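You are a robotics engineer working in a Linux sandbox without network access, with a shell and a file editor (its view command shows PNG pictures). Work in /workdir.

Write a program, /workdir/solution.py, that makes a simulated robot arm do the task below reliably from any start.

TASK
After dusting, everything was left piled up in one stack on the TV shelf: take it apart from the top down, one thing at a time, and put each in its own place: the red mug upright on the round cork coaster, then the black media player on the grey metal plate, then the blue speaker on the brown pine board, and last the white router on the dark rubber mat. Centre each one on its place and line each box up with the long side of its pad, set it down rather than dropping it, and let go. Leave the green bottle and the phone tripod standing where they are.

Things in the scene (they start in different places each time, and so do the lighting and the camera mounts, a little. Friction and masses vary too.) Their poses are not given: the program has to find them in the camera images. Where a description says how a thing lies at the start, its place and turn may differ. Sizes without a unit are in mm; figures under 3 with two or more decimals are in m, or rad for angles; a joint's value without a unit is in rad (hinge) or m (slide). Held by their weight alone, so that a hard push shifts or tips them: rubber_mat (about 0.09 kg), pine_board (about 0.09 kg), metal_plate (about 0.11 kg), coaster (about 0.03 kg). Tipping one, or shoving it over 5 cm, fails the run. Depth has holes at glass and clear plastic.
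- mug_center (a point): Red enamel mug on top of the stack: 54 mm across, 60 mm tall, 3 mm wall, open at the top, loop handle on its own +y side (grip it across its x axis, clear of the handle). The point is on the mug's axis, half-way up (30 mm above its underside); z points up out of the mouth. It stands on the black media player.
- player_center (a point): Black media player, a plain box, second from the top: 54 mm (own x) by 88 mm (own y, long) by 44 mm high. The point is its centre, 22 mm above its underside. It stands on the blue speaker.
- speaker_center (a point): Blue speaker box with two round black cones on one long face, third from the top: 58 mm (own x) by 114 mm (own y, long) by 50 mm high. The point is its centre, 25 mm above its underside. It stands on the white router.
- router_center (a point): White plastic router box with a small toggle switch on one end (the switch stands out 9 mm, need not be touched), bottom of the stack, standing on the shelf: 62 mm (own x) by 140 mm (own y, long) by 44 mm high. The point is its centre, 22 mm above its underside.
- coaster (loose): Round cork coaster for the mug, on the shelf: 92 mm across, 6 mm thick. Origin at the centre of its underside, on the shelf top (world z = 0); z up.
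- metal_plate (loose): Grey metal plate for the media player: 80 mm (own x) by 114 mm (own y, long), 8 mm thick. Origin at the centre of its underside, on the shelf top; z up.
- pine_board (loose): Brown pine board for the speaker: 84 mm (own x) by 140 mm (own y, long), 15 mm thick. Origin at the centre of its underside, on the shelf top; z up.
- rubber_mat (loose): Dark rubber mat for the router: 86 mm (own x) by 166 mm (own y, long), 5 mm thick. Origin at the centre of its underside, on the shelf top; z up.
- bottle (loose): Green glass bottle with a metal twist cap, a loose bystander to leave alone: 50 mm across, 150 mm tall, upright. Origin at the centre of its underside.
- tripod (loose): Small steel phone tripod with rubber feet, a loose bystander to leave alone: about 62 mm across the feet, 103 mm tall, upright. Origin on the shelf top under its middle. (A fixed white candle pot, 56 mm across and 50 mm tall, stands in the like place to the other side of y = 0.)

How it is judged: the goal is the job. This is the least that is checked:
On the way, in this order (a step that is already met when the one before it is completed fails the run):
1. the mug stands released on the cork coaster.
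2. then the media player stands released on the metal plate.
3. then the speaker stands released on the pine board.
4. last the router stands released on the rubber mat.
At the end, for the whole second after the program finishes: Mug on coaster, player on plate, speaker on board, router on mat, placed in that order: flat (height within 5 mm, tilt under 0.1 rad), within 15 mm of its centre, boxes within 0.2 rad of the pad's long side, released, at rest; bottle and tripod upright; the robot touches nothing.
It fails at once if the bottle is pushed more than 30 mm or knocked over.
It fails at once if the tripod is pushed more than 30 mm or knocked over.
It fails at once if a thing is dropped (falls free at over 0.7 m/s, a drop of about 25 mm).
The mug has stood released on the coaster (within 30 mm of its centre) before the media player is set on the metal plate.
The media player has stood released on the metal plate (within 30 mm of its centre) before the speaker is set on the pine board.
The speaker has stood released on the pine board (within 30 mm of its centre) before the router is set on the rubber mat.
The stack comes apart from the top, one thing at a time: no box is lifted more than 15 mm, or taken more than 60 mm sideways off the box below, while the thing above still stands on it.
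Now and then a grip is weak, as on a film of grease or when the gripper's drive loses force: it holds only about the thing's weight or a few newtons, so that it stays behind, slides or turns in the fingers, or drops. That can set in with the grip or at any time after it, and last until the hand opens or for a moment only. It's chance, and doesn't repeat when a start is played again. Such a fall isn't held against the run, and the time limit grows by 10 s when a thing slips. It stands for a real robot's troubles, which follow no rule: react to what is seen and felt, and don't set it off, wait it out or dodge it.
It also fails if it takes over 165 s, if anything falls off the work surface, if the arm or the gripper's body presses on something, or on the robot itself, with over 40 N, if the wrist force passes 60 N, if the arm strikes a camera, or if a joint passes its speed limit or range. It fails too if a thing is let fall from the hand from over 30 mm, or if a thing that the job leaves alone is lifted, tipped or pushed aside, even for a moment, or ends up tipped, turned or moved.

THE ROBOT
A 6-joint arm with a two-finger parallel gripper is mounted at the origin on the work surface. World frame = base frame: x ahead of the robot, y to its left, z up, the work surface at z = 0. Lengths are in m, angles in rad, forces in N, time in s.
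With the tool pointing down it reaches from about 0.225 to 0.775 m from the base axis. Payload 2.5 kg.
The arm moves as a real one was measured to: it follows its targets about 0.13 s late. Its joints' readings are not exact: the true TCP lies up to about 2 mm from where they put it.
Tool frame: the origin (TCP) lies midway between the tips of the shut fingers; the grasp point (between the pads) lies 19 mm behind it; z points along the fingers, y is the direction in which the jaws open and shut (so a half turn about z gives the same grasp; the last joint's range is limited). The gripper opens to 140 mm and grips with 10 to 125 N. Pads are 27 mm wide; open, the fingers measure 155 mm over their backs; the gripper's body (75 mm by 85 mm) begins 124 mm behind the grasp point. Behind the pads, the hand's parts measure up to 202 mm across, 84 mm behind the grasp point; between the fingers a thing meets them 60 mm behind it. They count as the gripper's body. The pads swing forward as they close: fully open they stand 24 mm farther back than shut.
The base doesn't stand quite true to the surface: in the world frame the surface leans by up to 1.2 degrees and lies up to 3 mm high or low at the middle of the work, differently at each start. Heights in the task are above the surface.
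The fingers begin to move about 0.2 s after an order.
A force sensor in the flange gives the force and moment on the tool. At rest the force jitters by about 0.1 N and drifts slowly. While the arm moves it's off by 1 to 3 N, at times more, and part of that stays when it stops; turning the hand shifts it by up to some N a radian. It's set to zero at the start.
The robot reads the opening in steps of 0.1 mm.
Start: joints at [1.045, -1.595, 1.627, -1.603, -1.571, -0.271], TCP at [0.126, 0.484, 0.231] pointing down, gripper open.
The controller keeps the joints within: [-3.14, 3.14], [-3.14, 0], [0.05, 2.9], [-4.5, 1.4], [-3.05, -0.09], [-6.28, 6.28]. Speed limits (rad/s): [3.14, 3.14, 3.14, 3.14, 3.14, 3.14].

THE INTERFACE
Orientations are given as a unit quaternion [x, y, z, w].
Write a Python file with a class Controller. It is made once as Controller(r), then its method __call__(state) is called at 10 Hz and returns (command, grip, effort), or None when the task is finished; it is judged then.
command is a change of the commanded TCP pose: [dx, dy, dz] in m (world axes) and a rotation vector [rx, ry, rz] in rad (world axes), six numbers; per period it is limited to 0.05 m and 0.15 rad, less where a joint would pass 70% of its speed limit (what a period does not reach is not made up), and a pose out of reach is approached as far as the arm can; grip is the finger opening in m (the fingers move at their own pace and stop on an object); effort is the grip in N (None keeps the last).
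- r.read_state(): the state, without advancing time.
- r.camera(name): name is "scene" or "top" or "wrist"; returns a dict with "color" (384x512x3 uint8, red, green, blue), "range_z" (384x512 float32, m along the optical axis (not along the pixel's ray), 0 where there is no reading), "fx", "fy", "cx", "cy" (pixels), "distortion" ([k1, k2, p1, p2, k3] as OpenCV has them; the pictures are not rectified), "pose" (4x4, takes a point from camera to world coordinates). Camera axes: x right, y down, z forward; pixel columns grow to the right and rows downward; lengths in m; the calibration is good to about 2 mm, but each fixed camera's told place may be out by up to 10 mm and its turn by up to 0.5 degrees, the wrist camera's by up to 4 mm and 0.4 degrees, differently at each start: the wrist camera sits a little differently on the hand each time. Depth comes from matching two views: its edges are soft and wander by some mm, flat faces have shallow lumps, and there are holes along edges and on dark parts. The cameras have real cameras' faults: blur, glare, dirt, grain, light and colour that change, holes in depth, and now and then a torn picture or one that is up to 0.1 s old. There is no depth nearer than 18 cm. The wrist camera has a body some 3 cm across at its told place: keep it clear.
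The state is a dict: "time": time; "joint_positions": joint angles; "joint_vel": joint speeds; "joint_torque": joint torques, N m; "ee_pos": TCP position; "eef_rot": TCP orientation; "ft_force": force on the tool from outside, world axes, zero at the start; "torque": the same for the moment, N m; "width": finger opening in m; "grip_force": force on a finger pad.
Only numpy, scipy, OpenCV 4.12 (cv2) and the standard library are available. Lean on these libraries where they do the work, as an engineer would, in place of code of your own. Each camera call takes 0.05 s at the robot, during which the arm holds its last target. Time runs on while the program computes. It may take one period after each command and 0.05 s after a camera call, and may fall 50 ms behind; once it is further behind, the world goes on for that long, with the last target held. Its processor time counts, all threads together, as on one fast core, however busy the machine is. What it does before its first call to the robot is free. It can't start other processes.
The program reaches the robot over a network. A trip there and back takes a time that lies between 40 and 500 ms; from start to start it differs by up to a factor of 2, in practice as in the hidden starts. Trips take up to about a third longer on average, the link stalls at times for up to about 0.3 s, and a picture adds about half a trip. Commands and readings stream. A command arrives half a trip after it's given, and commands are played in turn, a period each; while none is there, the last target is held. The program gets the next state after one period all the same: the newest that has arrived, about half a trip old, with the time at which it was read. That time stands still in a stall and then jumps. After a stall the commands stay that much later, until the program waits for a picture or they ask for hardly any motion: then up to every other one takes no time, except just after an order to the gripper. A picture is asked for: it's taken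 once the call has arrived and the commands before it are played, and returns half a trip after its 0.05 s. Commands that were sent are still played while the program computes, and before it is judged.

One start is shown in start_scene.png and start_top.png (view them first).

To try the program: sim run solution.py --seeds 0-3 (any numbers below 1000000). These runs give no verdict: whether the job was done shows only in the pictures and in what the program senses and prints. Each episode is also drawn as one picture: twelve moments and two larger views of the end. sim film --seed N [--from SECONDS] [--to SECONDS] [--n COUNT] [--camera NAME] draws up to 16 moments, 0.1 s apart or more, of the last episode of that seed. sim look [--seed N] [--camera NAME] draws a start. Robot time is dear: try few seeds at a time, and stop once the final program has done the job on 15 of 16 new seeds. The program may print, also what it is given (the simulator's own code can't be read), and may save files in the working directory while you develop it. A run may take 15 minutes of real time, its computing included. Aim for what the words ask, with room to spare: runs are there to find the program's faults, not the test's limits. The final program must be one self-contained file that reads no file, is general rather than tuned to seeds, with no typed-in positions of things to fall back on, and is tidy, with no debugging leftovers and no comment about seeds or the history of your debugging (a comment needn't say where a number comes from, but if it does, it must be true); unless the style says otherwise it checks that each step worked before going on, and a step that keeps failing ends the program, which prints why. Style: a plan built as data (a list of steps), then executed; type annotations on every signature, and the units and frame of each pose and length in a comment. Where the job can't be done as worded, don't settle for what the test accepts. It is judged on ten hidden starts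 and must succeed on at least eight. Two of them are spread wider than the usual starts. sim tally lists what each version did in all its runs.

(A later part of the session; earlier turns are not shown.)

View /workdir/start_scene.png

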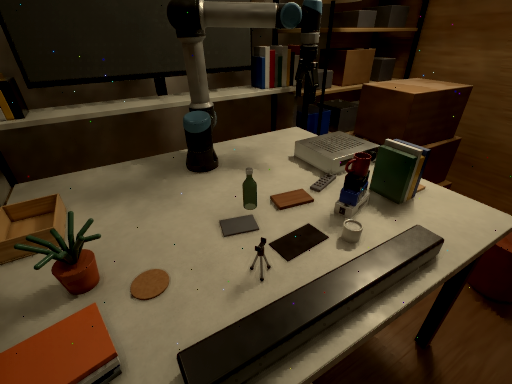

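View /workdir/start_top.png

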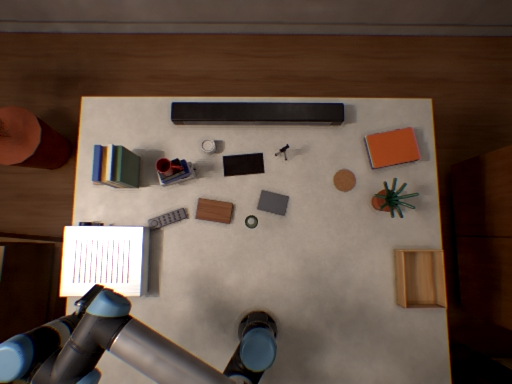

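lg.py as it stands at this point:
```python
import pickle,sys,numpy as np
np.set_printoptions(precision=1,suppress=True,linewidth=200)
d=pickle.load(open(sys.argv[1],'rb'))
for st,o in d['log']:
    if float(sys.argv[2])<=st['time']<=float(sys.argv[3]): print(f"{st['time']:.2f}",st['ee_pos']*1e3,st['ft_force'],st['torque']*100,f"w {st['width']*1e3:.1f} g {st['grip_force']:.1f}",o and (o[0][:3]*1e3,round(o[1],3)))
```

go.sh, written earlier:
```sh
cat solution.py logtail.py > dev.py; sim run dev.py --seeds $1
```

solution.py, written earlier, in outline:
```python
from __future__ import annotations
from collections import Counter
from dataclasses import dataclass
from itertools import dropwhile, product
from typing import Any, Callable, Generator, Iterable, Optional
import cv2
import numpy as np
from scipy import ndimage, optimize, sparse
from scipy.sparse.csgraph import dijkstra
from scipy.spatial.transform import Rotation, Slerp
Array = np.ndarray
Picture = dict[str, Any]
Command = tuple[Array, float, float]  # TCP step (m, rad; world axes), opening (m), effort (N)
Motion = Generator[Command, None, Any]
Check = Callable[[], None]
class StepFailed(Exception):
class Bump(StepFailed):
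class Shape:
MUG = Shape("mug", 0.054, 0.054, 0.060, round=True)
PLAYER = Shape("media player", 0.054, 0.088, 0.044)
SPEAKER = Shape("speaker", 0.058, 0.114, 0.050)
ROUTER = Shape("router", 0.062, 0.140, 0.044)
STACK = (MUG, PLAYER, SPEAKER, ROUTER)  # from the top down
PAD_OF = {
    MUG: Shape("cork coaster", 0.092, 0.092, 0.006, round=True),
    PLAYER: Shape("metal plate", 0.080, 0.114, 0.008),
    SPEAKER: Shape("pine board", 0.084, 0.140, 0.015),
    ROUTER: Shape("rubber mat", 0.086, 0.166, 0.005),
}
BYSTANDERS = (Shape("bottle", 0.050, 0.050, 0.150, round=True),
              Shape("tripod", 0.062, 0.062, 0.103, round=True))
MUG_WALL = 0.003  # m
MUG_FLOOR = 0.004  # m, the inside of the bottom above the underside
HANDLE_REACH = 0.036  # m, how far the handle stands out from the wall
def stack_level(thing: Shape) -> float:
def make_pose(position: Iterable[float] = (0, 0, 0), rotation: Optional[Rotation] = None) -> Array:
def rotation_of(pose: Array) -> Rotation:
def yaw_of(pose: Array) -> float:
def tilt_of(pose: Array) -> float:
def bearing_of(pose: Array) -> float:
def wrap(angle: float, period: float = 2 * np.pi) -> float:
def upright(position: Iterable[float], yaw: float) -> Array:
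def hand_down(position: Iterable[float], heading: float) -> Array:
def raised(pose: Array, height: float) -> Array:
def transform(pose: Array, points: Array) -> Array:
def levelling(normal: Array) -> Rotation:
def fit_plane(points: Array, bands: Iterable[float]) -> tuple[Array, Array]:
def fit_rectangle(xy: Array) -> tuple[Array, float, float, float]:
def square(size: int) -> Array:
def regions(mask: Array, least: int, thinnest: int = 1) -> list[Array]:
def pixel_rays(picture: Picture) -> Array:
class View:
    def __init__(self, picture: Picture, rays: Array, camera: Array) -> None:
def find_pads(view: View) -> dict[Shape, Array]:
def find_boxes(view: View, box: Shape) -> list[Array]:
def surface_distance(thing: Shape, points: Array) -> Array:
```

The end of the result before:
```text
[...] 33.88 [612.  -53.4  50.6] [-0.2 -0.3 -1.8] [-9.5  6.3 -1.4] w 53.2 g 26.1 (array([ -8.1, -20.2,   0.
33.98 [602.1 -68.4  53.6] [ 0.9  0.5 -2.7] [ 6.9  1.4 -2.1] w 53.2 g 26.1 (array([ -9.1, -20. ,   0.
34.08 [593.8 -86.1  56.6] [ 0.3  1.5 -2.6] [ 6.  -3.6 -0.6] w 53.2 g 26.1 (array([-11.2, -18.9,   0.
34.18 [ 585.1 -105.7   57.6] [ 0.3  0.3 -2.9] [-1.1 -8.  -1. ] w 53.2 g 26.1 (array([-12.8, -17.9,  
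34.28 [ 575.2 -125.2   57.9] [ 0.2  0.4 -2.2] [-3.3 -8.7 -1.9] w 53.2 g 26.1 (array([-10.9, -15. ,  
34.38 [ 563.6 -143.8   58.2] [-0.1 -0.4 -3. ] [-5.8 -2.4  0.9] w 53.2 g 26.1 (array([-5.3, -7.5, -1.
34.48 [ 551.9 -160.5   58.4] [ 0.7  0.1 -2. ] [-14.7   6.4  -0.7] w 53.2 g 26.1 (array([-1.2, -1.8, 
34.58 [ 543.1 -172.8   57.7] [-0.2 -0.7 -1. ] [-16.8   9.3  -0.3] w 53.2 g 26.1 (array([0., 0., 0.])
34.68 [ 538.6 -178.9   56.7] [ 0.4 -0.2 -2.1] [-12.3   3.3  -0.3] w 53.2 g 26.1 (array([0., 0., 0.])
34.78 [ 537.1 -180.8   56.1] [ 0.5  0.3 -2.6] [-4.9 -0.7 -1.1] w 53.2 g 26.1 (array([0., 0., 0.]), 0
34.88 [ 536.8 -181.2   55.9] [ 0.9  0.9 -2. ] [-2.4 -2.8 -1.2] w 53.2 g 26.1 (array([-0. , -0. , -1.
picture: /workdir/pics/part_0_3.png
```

```bash
cd /workdir; bash go.sh 10-15 | grep -v "touch True"
```

```text
seed 10: ran (74.26 s, 0.9 s of it while the program computed)
  peaks (forces smoothed over 0.04 s; joint_speed as a share of its limit): {'wrist_N': 6.16, 'joint_speed': 0.43}
  printed:
       [14.1] mug at [ 0.687 -0.193  0.139] tilt 0.00 lean 0.00 y -0.000 open 0.078 turn 0.00 gaps 0.267 0.092
    the mug is 0.0024 m off the centre of the cork coaster, 0.000 rad askew
       [29.0] media player at [ 0.691 -0.19   0.094] tilt 0.00 lean 0.25 y 0.005 open 0.068 turn 0.60 gaps 0.009 0.042
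    the media player is 0.0012 m off the centre of the metal plate, 0.002 rad askew
       [45.5] speaker at [ 0.691 -0.191  0.044] tilt 0.00 lean 0.25 y 0.005 open 0.072 turn 0.30 gaps 0.007 0.046
    the speaker is 0.0004 m off the centre of the pine board, 0.007 rad askew
       [60.2] router at [ 0.691 -0.195  0.   ] tilt 0.00 lean 0.50 y 0.001 open 0.076 turn 0.54 gaps 0.004 0.060
       held router (array([ 0.    ,  0.0001, -0.0047]), 0.002)
    the router is 0.0008 m off the centre of the rubber mat, 0.003 rad askew
    Done: everything stands in its place
    saved /workdir/data/r8_11757.pkl
seed 11: ran (99.2 s, 1.32 s of it while the program computed)
  peaks (forces smoothed over 0.04 s; joint_speed as a share of its limit): {'wrist_N': 14.89, 'joint_speed': 0.42}
  printed:
       [14.0] mug at [ 0.39  -0.182  0.137] tilt 0.00 lean 0.00 y -0.000 open 0.078 turn -0.39 gaps 0.203 0.049
    27.8 s: verify (mug) failed: the mug is 0.2956 m off the centre of the cork coaster, 0.000 rad askew, 0.0004 m high and tilted by 0.000 rad
       [28.5] mug at [0.431 0.068 0.006] tilt 0.00 lean 0.00 y -0.000 open 0.078 turn 0.00 gaps 0.046 0.018
    41.5 s: verify (mug) failed: the mug is 0.2977 m off the centre of the cork coaster, 0.000 rad askew, -0.0008 m high and tilted by 0.000 rad
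       [42.2] mug at [ 0.591 -0.182  0.005] tilt 0.00 lean 0.00 y -0.000 open 0.078 turn 0.00 gaps 0.018 0.044
    the mug is 0.0032 m off the centre of the cork coaster, 0.000 rad askew
       [56.5] media player at [ 0.388 -0.189  0.093] tilt 0.00 lean 0.00 y -0.000 open 0.078 turn 0.10 gaps 0.114 0.062
    the media player is 0.0016 m off the centre of the metal plate, 0.008 rad askew
       [70.7] speaker at [ 0.39  -0.186  0.043] tilt 0.00 lean 0.00 y -0.000 open 0.082 turn -0.09 gaps 0.110 0.052
    the speaker is 0.0014 m off the centre of the pine board, 0.011 rad askew
       [85.9] router at [ 0.39  -0.187 -0.   ] tilt 0.00 lean 0.00 y -0.000 open 0.086 turn -0.36 gaps 0.087 0.032
       held router (array([ 0.    ,  0.    , -0.0021]), 0.0)
    the router is 0.0005 m off the centre of the rubber mat, 0.011 rad askew
    Done: everything stands in its place
    saved /workdir/data/r10_11758.pkl
seed 12: ran (73.33 s, 0.89 s of it while the program computed)
  peaks (forces smoothed over 0.04 s; joint_speed as a share of its limit): {'wrist_N': 12.68, 'joint_speed': 0.46}
  printed:
       [12.8] mug at [0.532 0.176 0.138] tilt 0.00 lean 0.00 y -0.000 open 0.078 turn 0.00 gaps 0.234 0.041
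    the mug is 0.0025 m off the centre of the cork coaster, 0.000 rad askew
       [27.0] media player at [0.531 0.18  0.094] tilt 0.00 lean 0.25 y -0.005 open 0.078 turn 0.42 gaps 0.022 0.015
    the media player is 0.0013 m off the centre of the metal plate, 0.008 rad askew
       [40.8] speaker at [0.533 0.182 0.044] tilt 0.00 lean 0.00 y -0.000 open 0.082 turn 0.55 gaps 0.018 0.063
    the speaker is 0.0005 m off the centre of the pine board, 0.009 rad askew
       [58.3] router at [ 0.533  0.178 -0.   ] tilt 0.00 lean 0.25 y -0.005 open 0.086 turn 0.35 gaps 0.014 0.050
    the router is 0.0003 m off the centre of the rubber mat, 0.004 rad askew
    Done: everything stands in its place
    saved /workdir/data/r7_11759.pkl
seed 13: ran (77.09 s, 1.06 s of it while the program computed)
  peaks (forces smoothed over 0.04 s; joint_speed as a share of its limit): {'wrist_N': 14.47, 'joint_speed': 0.42}
  printed:
       [13.5] mug at [0.622 0.306 0.138] tilt 0.00 lean 0.00 y -0.000 open 0.078 turn 0.00 gaps 0.126 0.086
    the mug is 0.0012 m off the centre of the cork coaster, 0.000 rad askew
       [26.6] media player at [0.62  0.304 0.094] tilt 0.00 lean 0.00 y -0.000 open 0.068 turn -1.02 gaps -0.002 0.092
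    the media player is 0.0019 m off the centre of the metal plate, 0.016 rad askew
       [43.7] speaker at [0.618 0.303 0.044] tilt 0.00 lean 0.50 y 0.011 open 0.072 turn -0.85 gaps -0.002 0.040
    the speaker is 0.0013 m off the centre of the pine board, 0.001 rad askew
       [59.4] router at [0.62  0.305 0.   ] tilt 0.00 lean 0.50 y -0.011 open 0.076 turn -1.22 gaps -0.002 0.088
    the router is 0.0017 m off the centre of the rubber mat, 0.018 rad askew
    Done: everything stands in its place
    saved /workdir/data/r9_11760.pkl
seed 14: ran (68.82 s, 0.72 s of it while the program computed)
  peaks (forces smoothed over 0.04 s; joint_speed as a share of its limit): {'wrist_N': 8.16, 'joint_speed': 0.43}
  printed:
       [13.7] mug at [ 0.618 -0.229  0.138] tilt 0.00 lean 0.00 y -0.000 open 0.078 turn 0.00 gaps 0.200 0.078
    the mug is 0.0029 m off the centre of the cork coaster, 0.000 rad askew
       [26.5] media player at [ 0.616 -0.234  0.094] tilt 0.00 lean 0.00 y -0.000 open 0.078 turn 0.15 gaps 0.139 0.034
    the media player is 0.0016 m off the centre of the metal plate, 0.019 rad askew
       [39.8] speaker at [ 0.617 -0.236  0.044] tilt 0.00 lean 0.00 y -0.000 open 0.082 turn -0.21 gaps 0.098 0.063
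       held speaker (array([ 0.    ,  0.0002, -0.0024]), 0.006)
    the speaker is 0.0016 m off the centre of the pine board, 0.010 rad askew
       [53.7] router at [ 0.617 -0.236  0.   ] tilt 0.00 lean 0.00 y -0.000 open 0.086 turn 0.07 gaps 0.068 0.082
       held router (array([-0.    , -0.0002, -0.0023]), 0.006)
    the router is 0.0004 m off the centre of the rubber mat, 0.011 rad askew
    Done: everything stands in its place
    saved /workdir/data/r11_15820.pkl
seed 15: ran (91.08 s, 1.26 s of it while the program computed)
  peaks (forces smoothed over 0.04 s; joint_speed as a share of its limit): {'wrist_N': 8.01, 'joint_speed': 0.55}
  printed:
       [12.9] mug at [0.529 0.147 0.138] tilt 0.00 lean 0.00 y -0.000 open 0.078 turn 0.00 gaps 0.266 0.080
    the mug is 0.0017 m off the centre of the cork coaster, 0.000 rad askew
       [26.7] media player at [0.531 0.148 0.094] tilt 0.00 lean 0.50 y 0.009 open 0.068 turn 1.27 gaps 0.133 0.011
       held media player (array([-0.    ,  0.0004, -0.0139]), 0.014)
    34.1 s: lift (media player) failed: the media player slid in the fingers
       [38.5] media player at [0.532 0.148 0.094] tilt 0.00 lean 0.50 y 0.009 open 0.068 turn 1.28 gaps 0.133 0.011
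       held media player (array([ 0.    ,  0.0004, -0.0141]), 0.015)
    43.1 s: lift (media player) failed: the media player slid in the fingers
       [47.5] media player at [0.533 0.148 0.094] tilt 0.00 lean 0.50 y 0.009 open 0.068 turn 1.28 gaps 0.133 0.011
    the media player is 0.0022 m off the centre of the metal plate, 0.006 rad askew
       [61.1] speaker at [0.531 0.15  0.044] tilt 0.00 lean 0.00 y -0.000 open 0.082 turn 1.33 gaps 0.117 0.057
    the speaker is 0.0010 m off the centre of the pine board, 0.001 rad askew
       [76.9] router at [ 0.534  0.151 -0.   ] tilt 0.00 lean 0.00 y -0.000 open 0.086 turn 1.10 gaps 0.046 0.054
    the router is 0.0010 m off the centre of the rubber mat, 0.018 rad askew
    Done: everything stands in its place
    saved /workdir/data/r12_16405.pkl
seed 10 drawn, picture: /workdir/pics/film_13_10.png
seed 11 drawn, picture: /workdir/pics/film_13_11.png
seed 12 drawn, picture: /workdir/pics/film_13_12.png
seed 13 drawn, picture: /workdir/pics/film_13_13.png
seed 14 drawn, picture: /workdir/pics/film_13_14.png
seed 15 drawn, picture: /workdir/pics/film_13_15.png
6 run
```

```bash
cd /workdir; cat > off4.py <<'E'
import pickle,sys,glob
from solution import *
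np.set_printoptions(precision=3,suppress=True,linewidth=200)
d=pickle.load(open(glob.glob('data/r10_*')[0],'rb')); rays=pixel_rays(d['pics'][0]['c'])
for i,p in enumerate(d['pics'][:16]):
    v=View(p['c'],rays,np.linalg.inv(p['shelf'])@p['c']['pose']@p['mount']); print(i,round(p['st']['time'],1),{k.name:q[:2,3] for k,q in find_pads(v).items()})
ims=[]
for f in (8,9,12):
    d=pickle.load(open(glob.glob(f'data/r{f}_*')[0],'rb')); H=d['scenery']
    im=cv2.applyColorMap(np.clip((H+0.02)/0.24*255,0,255).astype('u1'),cv2.COLORMAP_TURBO); im=cv2.resize(im,None,fx=3,fy=3,interpolation=0)
    px=lambda p:tuple(((p[:2]-MAP_CORNER)/CELL*3).astype(int)[::-1].tolist())
    last={}
    for p in d['pics']:
        for th in STACK:
            q=p['poses'].get(th.name)
            if q is not None and yaw_of(q)!=0: cv2.polylines(im,[cv2.convexHull(np.array([px(a) for a in transform(q,thing_points(th))]))],True,(255,255,255),1)
    ims.append(im[::-1,::-1][90:540])
cv2.imwrite('m.png',np.vstack(ims))
E
python3 off4.py; python3 lg.py data/r12_* 32.3 34.2 | cut -c1-100;  python3 lg.py data/r12_* 41.3 43.2 | cut -c1-100; python3 lg.py data/r12_* 50.3 52.2 | cut -c1-100
```

View /workdir/m.png

```text
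0 2.7 {'metal plate': array([ 0.694, -0.067]), 'pine board': array([0.538, 0.18 ]), 'cork coaster': array([0.421, 0.077])}
1 4.4 {'metal plate': array([ 0.694, -0.07 ]), 'rubber mat': array([ 0.572, -0.215]), 'pine board': array([0.537, 0.176]), 'cork coaster': array([0.419, 0.074])}
2 6.0 {'metal plate': array([ 0.693, -0.073]), 'rubber mat': array([ 0.571, -0.219]), 'pine board': array([0.537, 0.172])}
3 10.0 {'cork coaster': array([0.424, 0.072]), 'pine board': array([0.541, 0.174]), 'rubber mat': array([ 0.575, -0.218])}
4 11.9 {'cork coaster': array([0.424, 0.075]), 'pine board': array([0.541, 0.179]), 'rubber mat': array([ 0.575, -0.215])}
5 14.0 {'cork coaster': array([0.427, 0.067]), 'pine board': array([0.545, 0.171]), 'rubber mat': array([ 0.579, -0.222])}
6 19.5 {'metal plate': array([ 0.7  , -0.076]), 'rubber mat': array([ 0.579, -0.221])}
7 23.1 {'pine board': array([0.543, 0.172])}
8 27.8 {'pine board': array([0.544, 0.172]), 'metal plate': array([ 0.7  , -0.073]), 'cork coaster': array([ 0.589, -0.181])}
9 28.5 {'pine board': array([0.544, 0.172]), 'metal plate': array([ 0.7  , -0.074])}
10 33.5 {}
11 36.2 {'metal plate': array([ 0.701, -0.076])}
12 41.5 {'cork coaster': array([0.428, 0.067]), 'metal plate': array([ 0.702, -0.076])}
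13 42.2 {'cork coaster': array([0.429, 0.067]), 'metal plate': array([ 0.702, -0.077]), 'rubber mat': array([ 0.581, -0.222])}
14 47.3 {'metal plate': array([ 0.701, -0.076])}
15 50.1 {}
32.30 [522.  142.2 113. ] [ 0.5 -0.8 -1. ] [ 45.4 -80.1  -4.6] w 67.9 g 0.0 (array([0., 0., 0.]), 0.
32.40 [522.1 142.3 109.9] [ 0.7 -0.8 -0.5] [ 45.6 -80.1  -4.5] w 67.9 g 0.0 (array([0., 0., 0.]), 0.
32.50 [522.1 142.3 108.9] [ 0.6 -0.8 -0. ] [ 44.2 -78.1  -3.7] w 67.9 g 0.0 (array([0., 0., 0.]), 0.
32.60 [522.1 142.3 108.7] [ 0.3 -0.4 -0.4] [ 44.4 -77.6  -4.6] w 67.9 g 0.0 (array([0., 0., 0.]), 0.
32.70 [522.1 142.3 108.6] [ 0.7 -0.5 -0.2] [ 43.1 -77.6  -4.2] w 67.9 g 0.0 (array([0., 0., 0.]), 0.
32.80 [522.1 142.3 108.6] [ 0.4 -0.6  0.1] [ 44.2 -77.4  -4.3] w 67.9 g 0.0 (array([0., 0., 0.]), 0.
32.90 [522.1 142.3 108.6] [ 0.5 -0.4 -0.5] [ 44.  -77.9  -3.3] w 56.0 g 0.0 (array([0., 0., 0.]), 0.
33.00 [522.2 142.4 108.8] [1.  0.  1.7] [ 55.2 -57.1 -11.7] w 53.3 g 22.6 (array([0., 0., 0.]), 0.0)
33.10 [522.2 142.4 108.8] [0.8 0.1 1.4] [ 54.8 -59.5 -12.8] w 53.3 g 22.6 (array([-0. , -0. ,  2.8])
33.20 [522.2 142.4 108.7] [ 0.5 -0.2 -1. ] [ 60.9 -81.3  -9.6] w 53.5 g 17.8 (array([-0.1, -0.1,  7.
33.30 [522.1 142.4 108.8] [ 0.7 -0.5 -1.2] [ 62.2 -94.5  -8.5] w 53.6 g 13.3 (array([-0.1, -0.1, 10.
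33.40 [522.  142.3 110.2] [ 0.5 -0.  -1.6] [ 52.  -92.   -2.3] w 53.6 g 12.7 (array([-0.1, -0.1, 10.
33.50 [521.9 142.1 115.3] [ 0.7 -1.3 -1.8] [ 47.6 -91.8  -0.8] w 53.6 g 11.0 (array([-0.1, -0.1,  7.
33.60 [522.  142.1 123.9] [-0.2 -0.9 -3.4] [  71.2 -108.3   -8.7] w 52.6 g 30.5 (array([-0. , -0. , 
33.70 [521.9 142.  133.9] [ 0.7 -1.4 -2.3] [  62.8 -108.7   -4.4] w 52.6 g 30.5 (array([0., 0., 0.])
33.80 [522.  141.9 142.8] [-0.  -1.1 -3. ] [  59.9 -104.1   -5.4] w 52.6 g 30.5 (array([0., 0., 0.])
33.90 [521.9 141.8 148.2] [ 0.6 -1.3 -2.7] [  59.9 -103.9   -5.6] w 52.6 g 30.5 (array([0., 0., 0.])
34.00 [521.9 141.8 150. ] [ 0.3 -1.2 -3. ] [  61.8 -107.9   -4.9] w 52.6 g 30.5 (array([0., 0., 0.])
34.10 [521.8 141.7 150.4] [ 0.5 -1.6 -2.7] [  63.9 -109.8   -6.1] w 52.6 g 30.5 (array([0., 0., 0.])
41.38 [522.8 142.  114.3] [ 0.7 -0.6  0.2] [ 43.5 -79.1  -4.8] w 67.9 g 0.0 (array([0., 0., 0.]), 0.
41.48 [522.8 142.1 110.8] [ 1.  -0.9  0.1] [ 44.9 -80.9  -3.5] w 67.9 g 0.0 (array([0., 0., 0.]), 0.
41.58 [522.8 142.1 109.3] [ 0.7 -0.5  0.1] [ 44.7 -79.7  -5.1] w 67.9 g 0.0 (array([0., 0., 0.]), 0.
41.68 [522.9 142.1 108.9] [ 0.5 -0.5  0. ] [ 44.1 -79.3  -4.4] w 67.9 g 0.0 (array([0., 0., 0.]), 0.
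41.78 [522.9 142.1 108.9] [ 0.9 -0.6  0.3] [ 43.8 -79.3  -4.9] w 67.9 g 0.0 (array([0., 0., 0.]), 0.
41.88 [522.9 142.1 108.9] [ 0.4 -0.6 -0.1] [ 43.  -79.7  -4.5] w 67.9 g 0.0 (array([0., 0., 0.]), 0.
41.98 [522.9 142.1 108.9] [ 0.3 -0.6 -0.1] [ 43.9 -79.3  -4.1] w 63.9 g 0.0 (array([0., 0., 0.]), 0.
42.08 [523.  142.1 109. ] [ 0.3 -0.4  1.3] [ 49.5 -63.8  -7.2] w 53.3 g 22.5 (array([0., 0., 0.]), 0
42.18 [523.  142.1 109. ] [ 1.  -2.2  1. ] [ 29.9 -70.8 -13.7] w 53.3 g 22.3 (array([-0. , -0. ,  2.
42.28 [522.9 142.1 109. ] [ 0.8 -0.3  1.8] [ 45.6 -59.6 -10.1] w 53.3 g 22.5 (array([-0.1, -0.1,  7.
42.38 [522.8 142.1 109.6] [ 0.1 -0.9 -2.1] [ 56.1 -99.8  -3.4] w 53.3 g 21.8 (array([-0.1, -0.1, 10.
42.48 [522.7 142.  113.3] [ 0.2 -1.5 -2.3] [ 52.3 -94.2  -2.6] w 53.3 g 19.6 (array([-0.1, -0.1, 10.
42.58 [522.7 141.9 121. ] [ 0.6  0.1 -2.8] [ 46.8 -89.7  -0.8] w 53.3 g 15.9 (array([-0.1, -0.1,  7.
42.68 [522.7 141.8 130.8] [ 0.4  0.  -3.3] [  61.4 -111.8   -4.8] w 52.7 g 26.8 (array([-0. , -0. , 
42.78 [522.7 141.7 140.3] [ 0.9 -0.6 -3.4] [  61.5 -110.8   -4. ] w 52.7 g 26.8 (array([0., 0., 0.])
42.88 [522.7 141.6 147. ] [ 0.7 -1.4 -3. ] [  60.3 -108.1   -4.6] w 52.7 g 26.8 (array([0., 0., 0.])
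42.98 [522.7 141.5 149.9] [ 0.7 -1.  -2.8] [  59.  -107.5   -5.1] w 52.7 g 26.8 (array([0., 0., 0.])
43.08 [522.6 141.5 150.5] [ 0.6 -0.5 -3.3] [  60.4 -110.1   -5.1] w 52.7 g 26.8 (array([0., 0., 0.])
50.34 [524.1 142.1 119.3] [ 0.4 -1.2 -1.1] [ 45.1 -80.4  -4.9] w 67.9 g 0.0 (array([ 0. ,  0. , -1.5
50.44 [524.1 142.2 113.6] [ 0.8 -0.4 -1.1] [ 44.6 -80.5  -4.4] w 67.9 g 0.0 (array([0., 0., 0.]), 0.
50.54 [524.1 142.2 110.4] [ 0.5 -0.9 -1. ] [ 43.9 -79.4  -3.5] w 67.9 g 0.0 (array([0., 0., 0.]), 0.
50.64 [524.2 142.2 109.1] [ 0.6 -1.1 -0.5] [ 44.7 -78.6  -3.8] w 67.9 g 0.0 (array([0., 0., 0.]), 0.
50.74 [524.2 142.3 108.9] [ 0.4 -0.9 -0.2] [ 43.3 -78.3  -3.7] w 67.9 g 0.0 (array([0., 0., 0.]), 0.
50.84 [524.2 142.3 108.9] [ 0.4 -0.8 -0.2] [ 43.  -77.6  -4.5] w 67.9 g 0.0 (array([0., 0., 0.]), 0.
50.94 [524.2 142.3 108.9] [ 0.3 -0.6 -0.1] [ 42.8 -77.3  -3.6] w 67.9 g 0.0 (array([0., 0., 0.]), 0.
51.04 [524.2 142.3 108.9] [ 0.5 -1.1 -0.7] [ 42.9 -78.2  -4.1] w 58.1 g 0.0 (array([0., 0., 0.]), 0.
51.14 [524.3 142.3 109. ] [ 0.7 -0.6  0.7] [ 55.5 -70.3 -12.6] w 53.3 g 22.7 (array([0., 0., 0.]), 0
51.24 [524.3 142.3 109. ] [ 0.9 -0.6  1.4] [ 53.1 -64.2 -13. ] w 53.3 g 22.7 (array([-0. , -0. ,  2.
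51.34 [524.3 142.3 109. ] [ 0.7 -1.  -1.1] [ 60.7 -93.4  -9.3] w 53.3 g 22.6 (array([-0.1, -0.1,  7.
51.44 [524.1 142.3 110.1] [ 0.6 -0.7 -3.5] [  66.2 -116.2   -5.7] w 53.3 g 22.4 (array([-0.1, -0.1, 
51.54 [524.  142.2 114.9] [-0.  -0.6 -3.7] [  64.2 -115.3   -4.6] w 53.3 g 22.4 (array([-0.1, -0.1, 
51.64 [524.  142.1 123.2] [ 0.7 -0.2 -3.7] [  62.8 -113.4   -4.4] w 53.3 g 22.4 (array([-0.1, -0.1, 
51.74 [524.  142.  133.3] [ 0.9 -0.  -3.4] [  62.2 -109.5   -5.2] w 53.3 g 22.4 (array([-0. , -0. , 
51.84 [524.  141.8 142.4] [ 1.  -0.6 -2.4] [  60.4 -106.7   -5.4] w 53.3 g 22.4 (array([0., 0., 0.])
51.94 [524.  141.8 148.1] [ 0.2 -0.6 -2.3] [  60.4 -106.7   -4.7] w 53.3 g 22.4 (array([0., 0., 0.])
52.04 [524.  141.7 150.2] [ 0.7 -0.7 -2.7] [  61.4 -108.9   -6. ] w 53.3 g 22.4 (array([0., 0., 0.])
52.14 [523.9 141.7 150.6] [ 1.  -0.7 -2.7] [  62.1 -110.1   -6.1] w 53.3 g 22.4 (array([ 2.4, -2.7,
```

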